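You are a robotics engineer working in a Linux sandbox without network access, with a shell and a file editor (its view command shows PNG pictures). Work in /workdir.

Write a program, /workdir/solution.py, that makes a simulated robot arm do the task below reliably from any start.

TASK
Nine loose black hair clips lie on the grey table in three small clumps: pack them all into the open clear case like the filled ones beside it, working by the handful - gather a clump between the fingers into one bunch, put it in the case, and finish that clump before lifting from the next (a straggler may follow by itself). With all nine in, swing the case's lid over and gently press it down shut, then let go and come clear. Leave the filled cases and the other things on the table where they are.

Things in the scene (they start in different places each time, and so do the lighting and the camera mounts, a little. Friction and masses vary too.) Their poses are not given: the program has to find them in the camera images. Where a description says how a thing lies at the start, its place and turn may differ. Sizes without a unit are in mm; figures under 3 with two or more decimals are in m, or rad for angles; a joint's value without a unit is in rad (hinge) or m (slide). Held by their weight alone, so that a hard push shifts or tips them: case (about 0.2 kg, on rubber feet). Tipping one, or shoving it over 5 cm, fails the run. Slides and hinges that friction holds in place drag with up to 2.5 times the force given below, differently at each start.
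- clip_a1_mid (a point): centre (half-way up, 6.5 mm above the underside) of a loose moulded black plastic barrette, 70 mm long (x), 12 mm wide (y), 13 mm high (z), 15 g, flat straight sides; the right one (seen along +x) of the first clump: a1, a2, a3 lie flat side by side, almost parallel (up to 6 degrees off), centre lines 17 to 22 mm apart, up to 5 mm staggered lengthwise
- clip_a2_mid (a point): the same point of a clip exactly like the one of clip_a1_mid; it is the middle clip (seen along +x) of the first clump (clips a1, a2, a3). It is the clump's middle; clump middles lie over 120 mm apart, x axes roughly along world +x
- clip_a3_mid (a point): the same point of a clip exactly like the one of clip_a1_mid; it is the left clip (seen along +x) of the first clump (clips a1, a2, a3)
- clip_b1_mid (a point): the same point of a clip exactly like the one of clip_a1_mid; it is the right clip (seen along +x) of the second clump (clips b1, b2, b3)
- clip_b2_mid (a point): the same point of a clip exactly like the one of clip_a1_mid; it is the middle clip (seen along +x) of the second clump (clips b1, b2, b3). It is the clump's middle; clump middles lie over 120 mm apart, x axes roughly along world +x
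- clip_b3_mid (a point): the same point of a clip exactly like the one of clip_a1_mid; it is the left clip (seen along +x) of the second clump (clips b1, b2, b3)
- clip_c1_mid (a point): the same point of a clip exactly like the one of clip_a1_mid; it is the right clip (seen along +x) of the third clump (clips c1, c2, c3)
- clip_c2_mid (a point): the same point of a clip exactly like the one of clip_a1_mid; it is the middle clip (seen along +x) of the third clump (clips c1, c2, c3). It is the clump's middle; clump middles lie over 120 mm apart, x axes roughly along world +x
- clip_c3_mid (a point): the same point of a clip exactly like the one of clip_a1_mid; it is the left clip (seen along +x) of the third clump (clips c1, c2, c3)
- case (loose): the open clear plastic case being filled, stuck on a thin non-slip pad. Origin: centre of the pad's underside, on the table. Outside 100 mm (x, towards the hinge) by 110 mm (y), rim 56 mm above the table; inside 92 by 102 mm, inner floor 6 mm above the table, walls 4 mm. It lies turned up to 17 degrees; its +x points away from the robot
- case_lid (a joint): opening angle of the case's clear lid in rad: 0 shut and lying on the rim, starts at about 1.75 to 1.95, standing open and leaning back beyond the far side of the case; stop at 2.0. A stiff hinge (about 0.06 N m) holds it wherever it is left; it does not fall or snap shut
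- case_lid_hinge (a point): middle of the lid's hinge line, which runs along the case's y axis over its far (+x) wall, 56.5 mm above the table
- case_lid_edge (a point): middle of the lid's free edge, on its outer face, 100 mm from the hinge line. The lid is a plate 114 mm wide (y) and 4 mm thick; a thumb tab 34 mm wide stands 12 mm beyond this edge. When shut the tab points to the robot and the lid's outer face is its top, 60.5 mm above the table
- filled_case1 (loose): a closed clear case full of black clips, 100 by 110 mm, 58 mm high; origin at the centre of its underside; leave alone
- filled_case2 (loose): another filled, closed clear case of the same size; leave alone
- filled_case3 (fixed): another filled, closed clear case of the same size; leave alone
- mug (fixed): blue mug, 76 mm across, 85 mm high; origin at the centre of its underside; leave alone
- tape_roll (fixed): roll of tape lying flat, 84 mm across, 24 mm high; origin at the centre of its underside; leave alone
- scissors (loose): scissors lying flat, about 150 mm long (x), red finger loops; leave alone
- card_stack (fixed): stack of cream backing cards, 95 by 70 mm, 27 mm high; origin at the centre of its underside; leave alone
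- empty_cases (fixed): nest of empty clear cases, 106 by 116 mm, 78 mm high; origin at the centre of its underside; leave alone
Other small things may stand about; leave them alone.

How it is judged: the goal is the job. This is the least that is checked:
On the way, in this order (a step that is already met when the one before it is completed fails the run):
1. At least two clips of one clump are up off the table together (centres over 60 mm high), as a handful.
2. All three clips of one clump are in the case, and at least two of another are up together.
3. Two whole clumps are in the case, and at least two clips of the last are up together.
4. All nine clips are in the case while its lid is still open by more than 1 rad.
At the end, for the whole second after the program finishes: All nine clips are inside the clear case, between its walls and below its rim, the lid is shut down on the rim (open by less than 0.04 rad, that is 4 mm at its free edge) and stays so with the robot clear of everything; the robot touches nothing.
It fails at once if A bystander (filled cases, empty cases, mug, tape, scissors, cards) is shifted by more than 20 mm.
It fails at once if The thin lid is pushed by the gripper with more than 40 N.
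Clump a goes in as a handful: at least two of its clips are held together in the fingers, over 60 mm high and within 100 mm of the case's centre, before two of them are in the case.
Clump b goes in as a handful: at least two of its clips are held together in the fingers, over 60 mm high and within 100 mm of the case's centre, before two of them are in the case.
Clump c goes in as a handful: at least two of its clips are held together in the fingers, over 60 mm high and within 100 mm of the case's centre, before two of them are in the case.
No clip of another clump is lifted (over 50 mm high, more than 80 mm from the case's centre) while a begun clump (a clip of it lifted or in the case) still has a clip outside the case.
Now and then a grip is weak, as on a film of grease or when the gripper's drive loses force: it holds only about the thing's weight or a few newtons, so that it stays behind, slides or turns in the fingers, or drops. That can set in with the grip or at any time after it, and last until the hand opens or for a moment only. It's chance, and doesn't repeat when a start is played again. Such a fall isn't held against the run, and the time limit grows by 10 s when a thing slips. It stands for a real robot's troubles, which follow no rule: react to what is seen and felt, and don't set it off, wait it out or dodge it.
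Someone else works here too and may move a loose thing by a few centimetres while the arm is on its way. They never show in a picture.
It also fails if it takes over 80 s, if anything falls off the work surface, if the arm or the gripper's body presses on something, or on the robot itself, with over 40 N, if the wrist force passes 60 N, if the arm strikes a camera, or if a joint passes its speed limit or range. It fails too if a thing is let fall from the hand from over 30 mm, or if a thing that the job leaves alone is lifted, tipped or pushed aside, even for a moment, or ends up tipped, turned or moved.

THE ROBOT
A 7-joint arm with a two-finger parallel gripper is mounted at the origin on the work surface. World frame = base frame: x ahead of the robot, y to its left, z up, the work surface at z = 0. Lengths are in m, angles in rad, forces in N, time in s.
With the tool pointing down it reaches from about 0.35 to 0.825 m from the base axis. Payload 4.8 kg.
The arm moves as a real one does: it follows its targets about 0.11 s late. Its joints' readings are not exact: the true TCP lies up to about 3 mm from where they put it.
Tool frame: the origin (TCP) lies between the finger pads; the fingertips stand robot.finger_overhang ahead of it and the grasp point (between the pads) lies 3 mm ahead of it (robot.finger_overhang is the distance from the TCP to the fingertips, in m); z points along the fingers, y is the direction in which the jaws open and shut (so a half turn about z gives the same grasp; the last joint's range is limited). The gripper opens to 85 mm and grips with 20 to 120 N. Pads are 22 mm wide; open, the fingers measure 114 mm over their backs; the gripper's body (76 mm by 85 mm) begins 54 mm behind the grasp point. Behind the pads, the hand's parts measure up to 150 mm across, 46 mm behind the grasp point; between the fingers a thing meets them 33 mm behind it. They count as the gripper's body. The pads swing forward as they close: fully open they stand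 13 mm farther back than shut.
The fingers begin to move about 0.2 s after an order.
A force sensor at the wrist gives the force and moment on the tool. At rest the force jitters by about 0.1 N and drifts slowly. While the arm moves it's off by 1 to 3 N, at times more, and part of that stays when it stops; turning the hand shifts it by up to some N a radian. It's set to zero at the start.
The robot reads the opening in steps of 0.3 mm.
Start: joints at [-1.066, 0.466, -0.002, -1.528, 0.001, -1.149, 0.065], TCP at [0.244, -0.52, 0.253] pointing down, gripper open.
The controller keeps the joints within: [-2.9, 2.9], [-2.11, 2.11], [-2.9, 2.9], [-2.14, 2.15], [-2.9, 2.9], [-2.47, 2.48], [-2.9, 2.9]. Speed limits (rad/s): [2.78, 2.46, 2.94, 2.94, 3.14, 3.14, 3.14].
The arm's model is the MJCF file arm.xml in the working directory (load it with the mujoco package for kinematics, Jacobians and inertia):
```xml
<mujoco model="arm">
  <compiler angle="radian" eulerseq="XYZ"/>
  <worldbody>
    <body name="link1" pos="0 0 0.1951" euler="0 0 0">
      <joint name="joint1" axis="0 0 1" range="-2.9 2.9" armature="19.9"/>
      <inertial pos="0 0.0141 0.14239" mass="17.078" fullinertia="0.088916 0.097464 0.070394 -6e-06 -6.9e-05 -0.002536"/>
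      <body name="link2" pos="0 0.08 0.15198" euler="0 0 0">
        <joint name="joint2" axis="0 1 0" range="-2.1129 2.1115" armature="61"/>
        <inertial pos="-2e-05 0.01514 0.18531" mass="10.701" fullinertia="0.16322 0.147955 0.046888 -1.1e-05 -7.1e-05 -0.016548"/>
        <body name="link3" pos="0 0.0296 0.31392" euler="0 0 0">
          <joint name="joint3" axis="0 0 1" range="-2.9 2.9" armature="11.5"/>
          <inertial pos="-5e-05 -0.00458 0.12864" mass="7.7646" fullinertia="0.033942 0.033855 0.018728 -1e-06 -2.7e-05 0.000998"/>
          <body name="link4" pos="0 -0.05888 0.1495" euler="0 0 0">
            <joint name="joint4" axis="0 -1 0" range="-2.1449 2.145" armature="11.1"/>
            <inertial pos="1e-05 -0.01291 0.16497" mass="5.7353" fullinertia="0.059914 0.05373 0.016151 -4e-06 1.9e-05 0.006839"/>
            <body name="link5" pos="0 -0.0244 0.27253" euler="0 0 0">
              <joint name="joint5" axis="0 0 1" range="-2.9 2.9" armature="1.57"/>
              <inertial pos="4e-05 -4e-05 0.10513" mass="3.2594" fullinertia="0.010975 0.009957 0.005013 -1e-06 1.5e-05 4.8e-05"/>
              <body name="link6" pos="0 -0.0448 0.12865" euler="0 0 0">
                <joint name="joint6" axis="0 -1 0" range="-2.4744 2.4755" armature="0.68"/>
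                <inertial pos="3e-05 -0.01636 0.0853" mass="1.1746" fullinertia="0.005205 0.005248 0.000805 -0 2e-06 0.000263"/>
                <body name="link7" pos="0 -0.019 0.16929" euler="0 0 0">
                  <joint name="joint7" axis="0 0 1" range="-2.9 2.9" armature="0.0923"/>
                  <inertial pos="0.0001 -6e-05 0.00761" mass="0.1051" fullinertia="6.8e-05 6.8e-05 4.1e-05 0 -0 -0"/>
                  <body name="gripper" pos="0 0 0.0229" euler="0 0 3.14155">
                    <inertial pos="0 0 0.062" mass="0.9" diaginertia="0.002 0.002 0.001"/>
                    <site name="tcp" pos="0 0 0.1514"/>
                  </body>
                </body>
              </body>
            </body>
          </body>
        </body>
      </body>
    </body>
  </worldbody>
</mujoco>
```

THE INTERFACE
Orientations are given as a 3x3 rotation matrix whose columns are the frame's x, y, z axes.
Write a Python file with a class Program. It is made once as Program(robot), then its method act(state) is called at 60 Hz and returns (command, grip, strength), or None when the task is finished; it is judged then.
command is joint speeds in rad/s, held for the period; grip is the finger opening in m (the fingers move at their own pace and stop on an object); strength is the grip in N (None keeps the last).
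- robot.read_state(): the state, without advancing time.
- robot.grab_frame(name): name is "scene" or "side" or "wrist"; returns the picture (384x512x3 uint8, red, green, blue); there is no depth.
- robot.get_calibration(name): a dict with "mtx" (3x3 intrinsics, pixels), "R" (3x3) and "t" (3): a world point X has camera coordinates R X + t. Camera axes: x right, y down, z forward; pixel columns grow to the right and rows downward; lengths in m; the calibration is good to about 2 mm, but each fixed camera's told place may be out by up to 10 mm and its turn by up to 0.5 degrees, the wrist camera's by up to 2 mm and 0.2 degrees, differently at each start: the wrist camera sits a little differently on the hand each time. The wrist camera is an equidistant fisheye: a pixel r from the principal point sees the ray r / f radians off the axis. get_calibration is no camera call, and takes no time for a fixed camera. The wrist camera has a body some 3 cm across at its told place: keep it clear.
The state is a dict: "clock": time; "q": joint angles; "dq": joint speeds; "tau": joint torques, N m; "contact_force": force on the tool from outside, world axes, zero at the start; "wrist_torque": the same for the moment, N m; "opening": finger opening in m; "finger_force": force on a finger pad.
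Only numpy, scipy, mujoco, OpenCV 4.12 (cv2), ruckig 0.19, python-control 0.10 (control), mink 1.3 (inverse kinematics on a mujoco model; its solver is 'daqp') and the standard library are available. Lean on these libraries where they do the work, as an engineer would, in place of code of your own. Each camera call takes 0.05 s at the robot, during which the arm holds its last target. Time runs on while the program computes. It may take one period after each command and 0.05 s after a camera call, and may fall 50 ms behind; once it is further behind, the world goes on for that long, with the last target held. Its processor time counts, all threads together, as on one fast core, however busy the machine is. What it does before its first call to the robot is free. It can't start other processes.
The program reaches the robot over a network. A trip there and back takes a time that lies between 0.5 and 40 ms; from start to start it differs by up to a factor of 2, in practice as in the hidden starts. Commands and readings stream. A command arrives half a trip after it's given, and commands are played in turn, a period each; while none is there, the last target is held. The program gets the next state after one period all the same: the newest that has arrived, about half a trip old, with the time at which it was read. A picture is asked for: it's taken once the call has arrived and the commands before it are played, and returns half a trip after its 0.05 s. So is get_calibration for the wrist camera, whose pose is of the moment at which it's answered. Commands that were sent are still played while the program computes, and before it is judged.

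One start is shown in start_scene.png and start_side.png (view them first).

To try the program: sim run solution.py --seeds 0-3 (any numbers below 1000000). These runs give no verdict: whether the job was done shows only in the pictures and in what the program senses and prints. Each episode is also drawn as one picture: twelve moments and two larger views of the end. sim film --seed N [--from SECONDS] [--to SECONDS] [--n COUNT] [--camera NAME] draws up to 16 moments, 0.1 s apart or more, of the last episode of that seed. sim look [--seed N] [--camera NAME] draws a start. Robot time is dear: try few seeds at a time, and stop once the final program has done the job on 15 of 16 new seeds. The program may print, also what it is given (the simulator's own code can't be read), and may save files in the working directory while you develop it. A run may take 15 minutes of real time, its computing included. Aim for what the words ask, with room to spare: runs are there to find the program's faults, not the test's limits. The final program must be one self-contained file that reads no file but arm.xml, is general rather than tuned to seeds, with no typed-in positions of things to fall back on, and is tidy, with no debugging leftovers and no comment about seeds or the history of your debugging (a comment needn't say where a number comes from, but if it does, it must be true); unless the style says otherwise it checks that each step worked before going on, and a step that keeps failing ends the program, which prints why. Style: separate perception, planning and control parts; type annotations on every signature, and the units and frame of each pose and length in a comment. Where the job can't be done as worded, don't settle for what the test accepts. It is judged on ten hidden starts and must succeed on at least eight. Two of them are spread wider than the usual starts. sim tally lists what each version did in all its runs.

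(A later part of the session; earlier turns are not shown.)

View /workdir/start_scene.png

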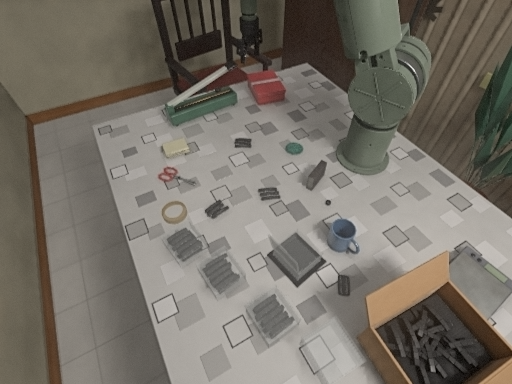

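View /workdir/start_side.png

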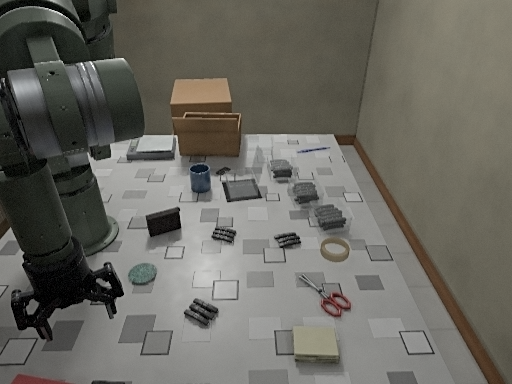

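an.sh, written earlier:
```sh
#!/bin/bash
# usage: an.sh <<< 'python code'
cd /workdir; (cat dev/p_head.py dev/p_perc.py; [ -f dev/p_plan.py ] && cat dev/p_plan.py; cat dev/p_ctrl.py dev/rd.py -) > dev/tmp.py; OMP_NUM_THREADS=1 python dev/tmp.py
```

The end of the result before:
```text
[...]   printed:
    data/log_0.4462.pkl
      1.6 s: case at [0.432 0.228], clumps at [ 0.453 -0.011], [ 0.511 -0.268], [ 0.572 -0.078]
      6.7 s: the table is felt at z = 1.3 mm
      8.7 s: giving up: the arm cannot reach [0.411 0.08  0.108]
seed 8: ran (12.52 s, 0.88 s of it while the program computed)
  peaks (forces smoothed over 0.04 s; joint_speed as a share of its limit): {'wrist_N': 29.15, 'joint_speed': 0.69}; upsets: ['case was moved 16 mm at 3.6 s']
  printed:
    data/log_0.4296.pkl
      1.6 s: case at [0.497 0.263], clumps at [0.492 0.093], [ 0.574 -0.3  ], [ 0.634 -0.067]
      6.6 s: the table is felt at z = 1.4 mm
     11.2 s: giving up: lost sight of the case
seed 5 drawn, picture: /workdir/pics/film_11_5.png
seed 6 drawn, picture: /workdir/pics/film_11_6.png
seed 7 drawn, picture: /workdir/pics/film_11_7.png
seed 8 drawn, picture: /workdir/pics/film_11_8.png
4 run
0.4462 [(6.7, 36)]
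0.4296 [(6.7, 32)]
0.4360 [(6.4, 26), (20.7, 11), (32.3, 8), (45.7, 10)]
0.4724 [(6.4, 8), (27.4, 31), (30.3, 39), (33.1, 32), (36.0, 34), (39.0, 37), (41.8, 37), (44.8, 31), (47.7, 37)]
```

```bash
cd /workdir && dev/an.sh <<'E'
S,T=load('0.4724'); trace(T,26.3,27.6,4)
ims=[overlay(S[i]) for i in (0,1,2)]+[overlay(S[-1])]
S,T=load('0.4296'); ims+=[overlay(S[i]) for i in (0,-1)]
trace(T,6.0,7.0,4)
sheet(ims,3)
for sw in (0,.25,.5,-.25,-.5,-.75,-1,-1.25,-1.5):
    for yaw in (np.pi,-np.pi):
        print(sw,yaw,[round(KIN.spare_range(np.r_[p,yaw-.14,sw]),2) for p in [(0.411,.08,.108),(.432,.228,.108),(.432,.228,.034)]])
E
```

View /workdir/pics/v0.png

```text
26.350 cmd [689.2 -36.5  45.8] err [-1.6 -1.4 -3. ] F [ 1.  -1.  -0.2] o 65.8 g 65.9 ff 0.0 dq 0.010
26.417 cmd [689.2 -36.5  45.8] err [-1.4 -0.9 -2.6] F [ 1.5 -1.3 -0.4] o 65.8 g 65.9 ff 0.0 dq 0.014
26.483 cmd [689.2 -36.5  45.8] err [-1.  -0.5 -1.8] F [ 1.  -1.  -0.5] o 65.8 g 65.9 ff 0.0 dq 0.020
26.550 cmd [689.2 -36.5  45.8] err [-0.5 -0.2 -0.9] F [ 1.4 -0.9 -0.1] o 65.8 g 65.9 ff 0.0 dq 0.019
26.617 cmd [689.2 -36.5  45.8] err [-0.1 -0.1  0. ] F [ 1.  -1.  -0.3] o 65.8 g 65.9 ff 0.0 dq 0.016
26.683 cmd [689.2 -36.5  45.5] err [ 0.1 -0.   0.9] F [ 0.9 -0.9  0.2] o 65.8 g 65.9 ff 0.0 dq 0.008
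26.750 cmd [689.2 -36.5  43.8] err [0.2 0.  2.7] F [ 0.7 -1.1 -0.1] o 65.8 g 65.9 ff 0.0 dq 0.009
26.817 cmd [689.2 -36.5  41.8] err [0.7 0.  4.8] F [ 0.1 -1.4  0.1] o 65.8 g 65.9 ff 0.0 dq 0.034
26.883 cmd [689.2 -36.5  39.8] err [1.6 0.  6.8] F [ 0.6 -0.6  0.3] o 65.8 g 65.9 ff 0.0 dq 0.044
26.950 cmd [689.2 -36.5  37.8] err [2.6 0.  8.6] F [ 1.3 -0.9  0.4] o 65.8 g 65.9 ff 0.0 dq 0.046
27.017 cmd [689.2 -36.5  35.8] err [3.1 0.  9.3] F [ 1.6 -0.7 -0.1] o 65.8 g 65.9 ff 0.0 dq 0.044
27.083 cmd [689.2 -36.5  33.8] err [3.1 0.  8.8] F [ 1.8 -1.7  0.5] o 65.8 g 65.9 ff 0.0 dq 0.066
27.150 cmd [689.2 -36.5  32.5] err [2.6 0.  6.7] F [ 1.4 -1.2  0.4] o 65.8 g 65.9 ff 0.0 dq 0.076
27.217 cmd [689.2 -36.5  32.3] err [2.1 0.  3.7] F [ 0.6 -0.3  1. ] o 65.8 g 65.9 ff 0.0 dq 0.058
27.283 cmd [689.2 -36.5  31.8] err [1.7 0.  2.1] F [1.7 0.4 6. ] o 65.8 g 65.9 ff 2.3 dq 0.036
27.350 cmd [689.2 -36.5  35.4] err [ 1.6 -0.  -2.6] F [ 1.9 -1.5 30.9] o 65.8 g 65.9 ff 13.2 dq 0.013
27.417 cmd [689.2 -36.5  37.8] err [ 1.6 -0.  -5. ] F [ 1.6 -1.4 25.7] o 65.8 g 65.9 ff 10.9 dq 0.007
27.483 cmd [689.2 -36.5  44.3] err [  1.9   0.  -10.6] F [ 1.7 -0.8  1.7] o 65.8 g 65.9 ff 0.5 dq 0.034
27.550 cmd [689.2 -36.5  55. ] err [  2.    0.  -18.5] F [ 1.6 -1.1 -0.2] o 65.8 g 65.9 ff 0.0 dq 0.146
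6.058 cmd [492.5  93.1  17. ] err [-0.7 -0.  -1.1] F [ 2.2  0.6 -0.1] o 79.7 g 72.9 ff 0.0 dq 0.001
6.125 cmd [492.5  93.1  17. ] err [-0.7 -0.  -1.1] F [2.1 0.6 0. ] o 77.6 g 70.9 ff 0.0 dq 0.001
6.192 cmd [492.5  93.1  17. ] err [-0.6  0.  -0.9] F [2.  0.9 0. ] o 75.5 g 68.9 ff 0.0 dq 0.009
6.258 cmd [492.5  93.1  17. ] err [-0.4  0.1 -0.6] F [2.1 0.8 0.1] o 73.7 g 66.9 ff 0.0 dq 0.013
6.325 cmd [492.5  93.1  17. ] err [-0.1  0.1 -0.2] F [ 2.3  1.4 -0.1] o 71.6 g 64.9 ff 0.0 dq 0.012
6.392 cmd [492.5  93.1  17. ] err [0.1 0.2 0.2] F [ 2.1  1.  -0.1] o 69.5 g 62.9 ff 0.0 dq 0.011
6.458 cmd [492.5  93.1  17. ] err [0.3 0.2 0.5] F [ 2.3  0.9 -0.1] o 67.6 g 60.9 ff 0.0 dq 0.005
6.525 cmd [492.5  93.1  17. ] err [0.4 0.3 0.6] F [ 2.3  0.6 -0.2] o 65.5 g 58.9 ff 0.0 dq 0.001
6.592 cmd [492.5  93.1  17. ] err [0.4 0.3 0.6] F [ 2.2  0.7 -0.1] o 63.7 g 56.9 ff 0.0 dq 0.002
6.658 cmd [492.5  93.1  17.3] err [ 0.6 -0.   0.4] F [ 0.5 -2.6 32.9] o 62.2 g 85.0 ff 16.4 dq 0.011
6.725 cmd [492.5  93.1  19.5] err [ 1.  -0.5 -1.2] F [ 2.7 -6.7 25.8] o 60.4 g 85.0 ff 12.9 dq 0.025
6.792 cmd [492.5  93.1  22.7] err [ 1.8 -0.4 -3.2] F [2.2 0.9 0.1] o 57.7 g 85.0 ff 0.0 dq 0.049
6.858 cmd [492.5  93.1  26.1] err [ 2.8 -0.1 -4.8] F [2.4 0.4 0.2] o 62.8 g 85.0 ff 0.0 dq 0.056
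6.925 cmd [492.5  93.1  28.9] err [ 1.6 -0.4 -5.5] F [2.3 1.1 0.4] o 72.2 g 85.0 ff 0.0 dq 0.144
6.992 cmd [492.5  93.1  29.9] err [ 0.4 -0.6 -4. ] F [2.6 0.9 0.4] o 81.2 g 85.0 ff 0.0 dq 0.107
0 3.141592653589793 [0.03, 0.22, 0.19]
0 -3.141592653589793 [-0.66, -0.94, -0.94]
0.25 3.141592653589793 [-0.05, 0.13, 0.09]
0.25 -3.141592653589793 [-0.81, -1.1, -1.19]
0.5 3.141592653589793 [-0.13, 0.05, -0.01]
0.5 -3.141592653589793 [-0.93, -1.24, -1.41]
-0.25 3.141592653589793 [0.01, 0.29, 0.21]
-0.25 -3.141592653589793 [-0.49, -0.77, -0.69]
-0.5 3.141592653589793 [-0.19, 0.1, -0.03]
-0.5 -3.141592653589793 [-0.29, -0.58, -0.46]
-0.75 3.141592653589793 [-0.41, -0.1, -0.23]
-0.75 -3.141592653589793 [-0.07, -0.39, -0.25]
-1 3.141592653589793 [-0.62, -0.28, -0.4]
-1 -3.141592653589793 [0.14, -0.21, -0.09]
-1.25 3.141592653589793 [-0.81, -0.43, -0.51]
-1.25 -3.141592653589793 [0.32, -0.06, 0.03]
-1.5 3.141592653589793 [-0.94, -0.53, -0.57]
-1.5 -3.141592653589793 [0.38, 0.05, 0.09]
```

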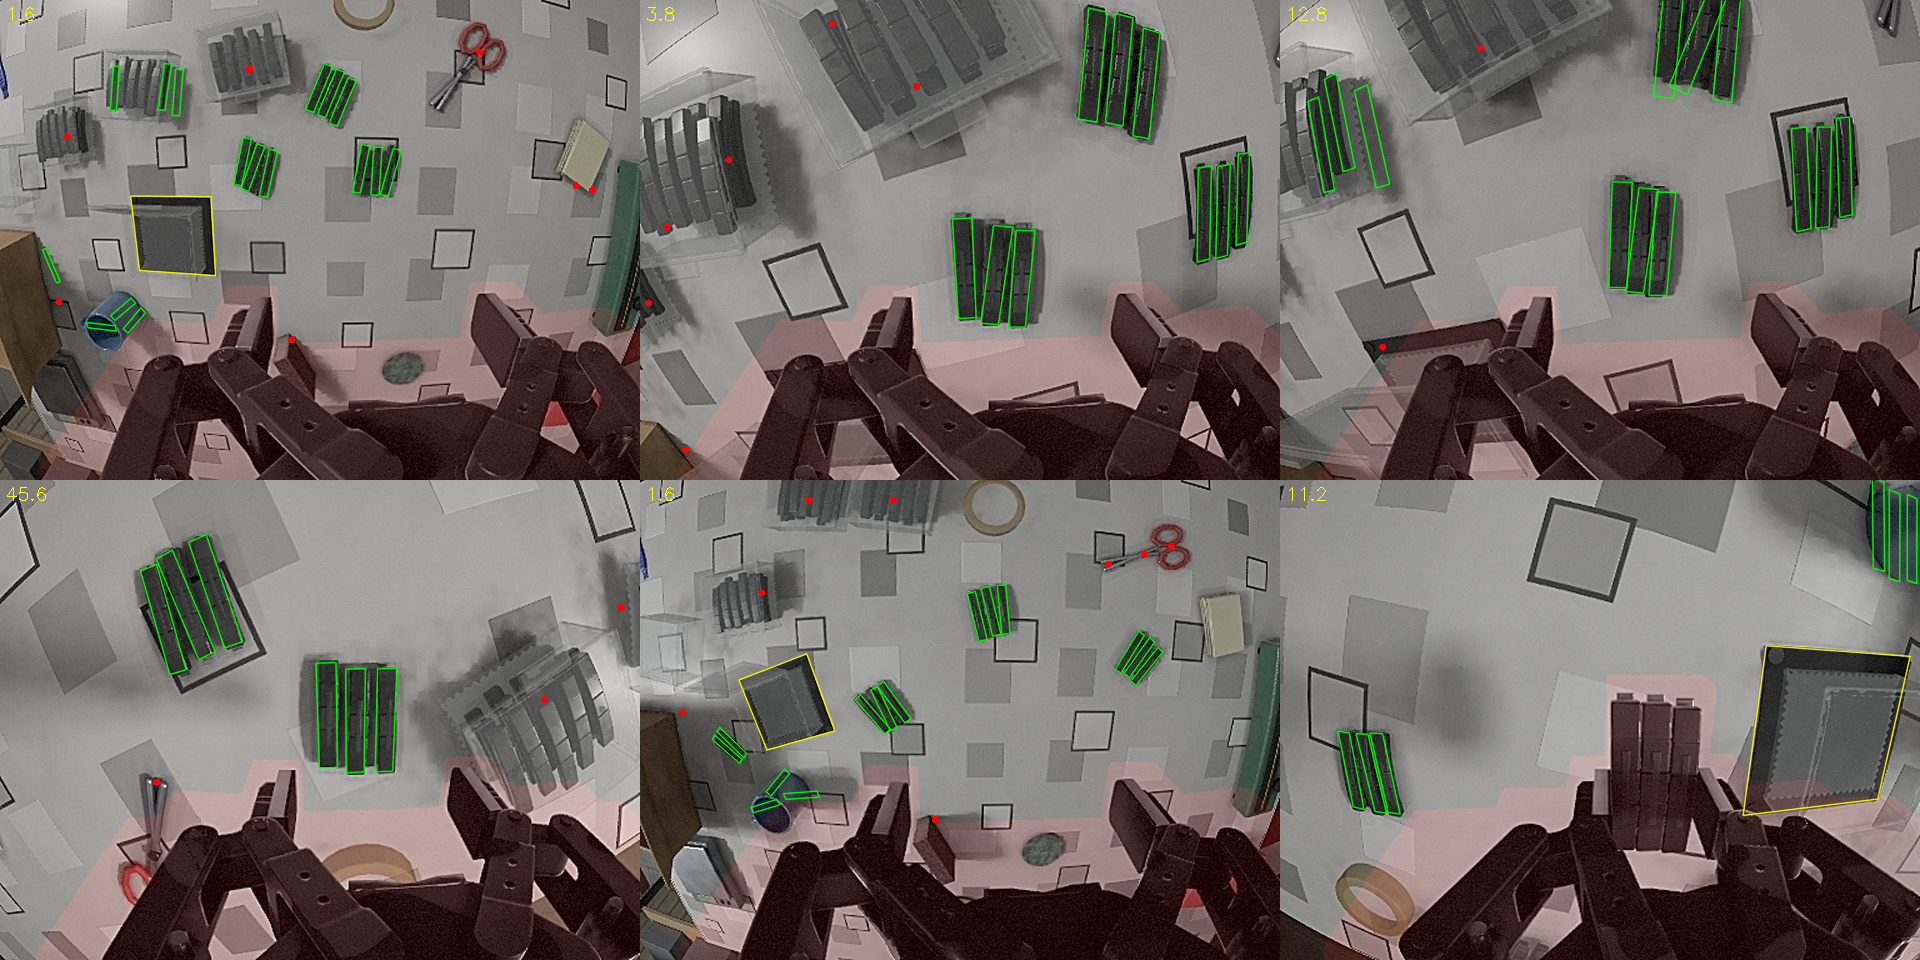

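```bash
cd /workdir && dev/an.sh <<'E'
S,T=load('0.4724'); ims=[]
for i,z in [(0,0.002),(0,.045),(0,.058),(1,.002),(-1,.002),(-1,.058)]:
    v=mkview(S[i]); m=v.map(np.array([.72,.02]),(.125,.125),.0004,z); im=cv2.cvtColor(np.clip((m.shade[:620,:620]-.2)*260,0,255).astype(np.uint8),cv2.COLOR_GRAY2BGR)
    px=lambda P:((P-m.origin)/m.cell)[:,::-1].astype(np.int32)
    st=[x for x in T if x[0]['clock']>27.3][0]; M=KIN.tool(st[0]['q']); P=Pose(M[:2,3],np.arctan2(M[1,0],M[0,0]))
    for h in [(.02,.033+.033),(.011,.033+.0145),(.011,.033)]: cv2.polylines(im,[px(P.corners(np.array(h)))],True,(0,0,255))
    ims.append(im[::-1,::-1])
sheet(ims,3); print(st[0]['wrist_torque'],st[0]['contact_force'],P,[x for x in T if x[0]['clock']>27.1][0][0]['wrist_torque'])
st=[x for x in T if x[0]['clock']>27.36][0];print(st[0]['wrist_torque'],st[0]['contact_force'])
S,T=load('0.4296'); v=mkview(S[-1]); 
import builtins
of=fit_case
def fit_case(v,g): r=of(v,g); print(g,r); return r
print(track_case(v,Pose(np.array([.497,.263]),.2)),search_case(v,np.array([.55,0]),(.3,.5)))
E
```

View /workdir/pics/v0.png

```text
[ 0.9573 -0.467  -0.0053] [ 1.7233 -0.1447 18.9916] Pose(xy=array([ 0.6908, -0.0365]), yaw=np.float64(2.7577055552507614)) [-0.0814 -0.0924  0.0367]
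[ 1.4381 -0.6509 -0.0284] [ 1.5714 -1.8551 30.7687]
Pose(xy=array([0.497, 0.263]), yaw=0.2) None
Pose(xy=array([0.317, 0.242]), yaw=np.float64(0.0)) None
Pose(xy=array([0.508, 0.271]), yaw=np.float64(0.2792526803190927)) Pose(xy=array([0.5107, 0.2744]), yaw=0.27965055165234487)
None Pose(xy=array([0.5107, 0.2744]), yaw=0.27965055165234487)
```

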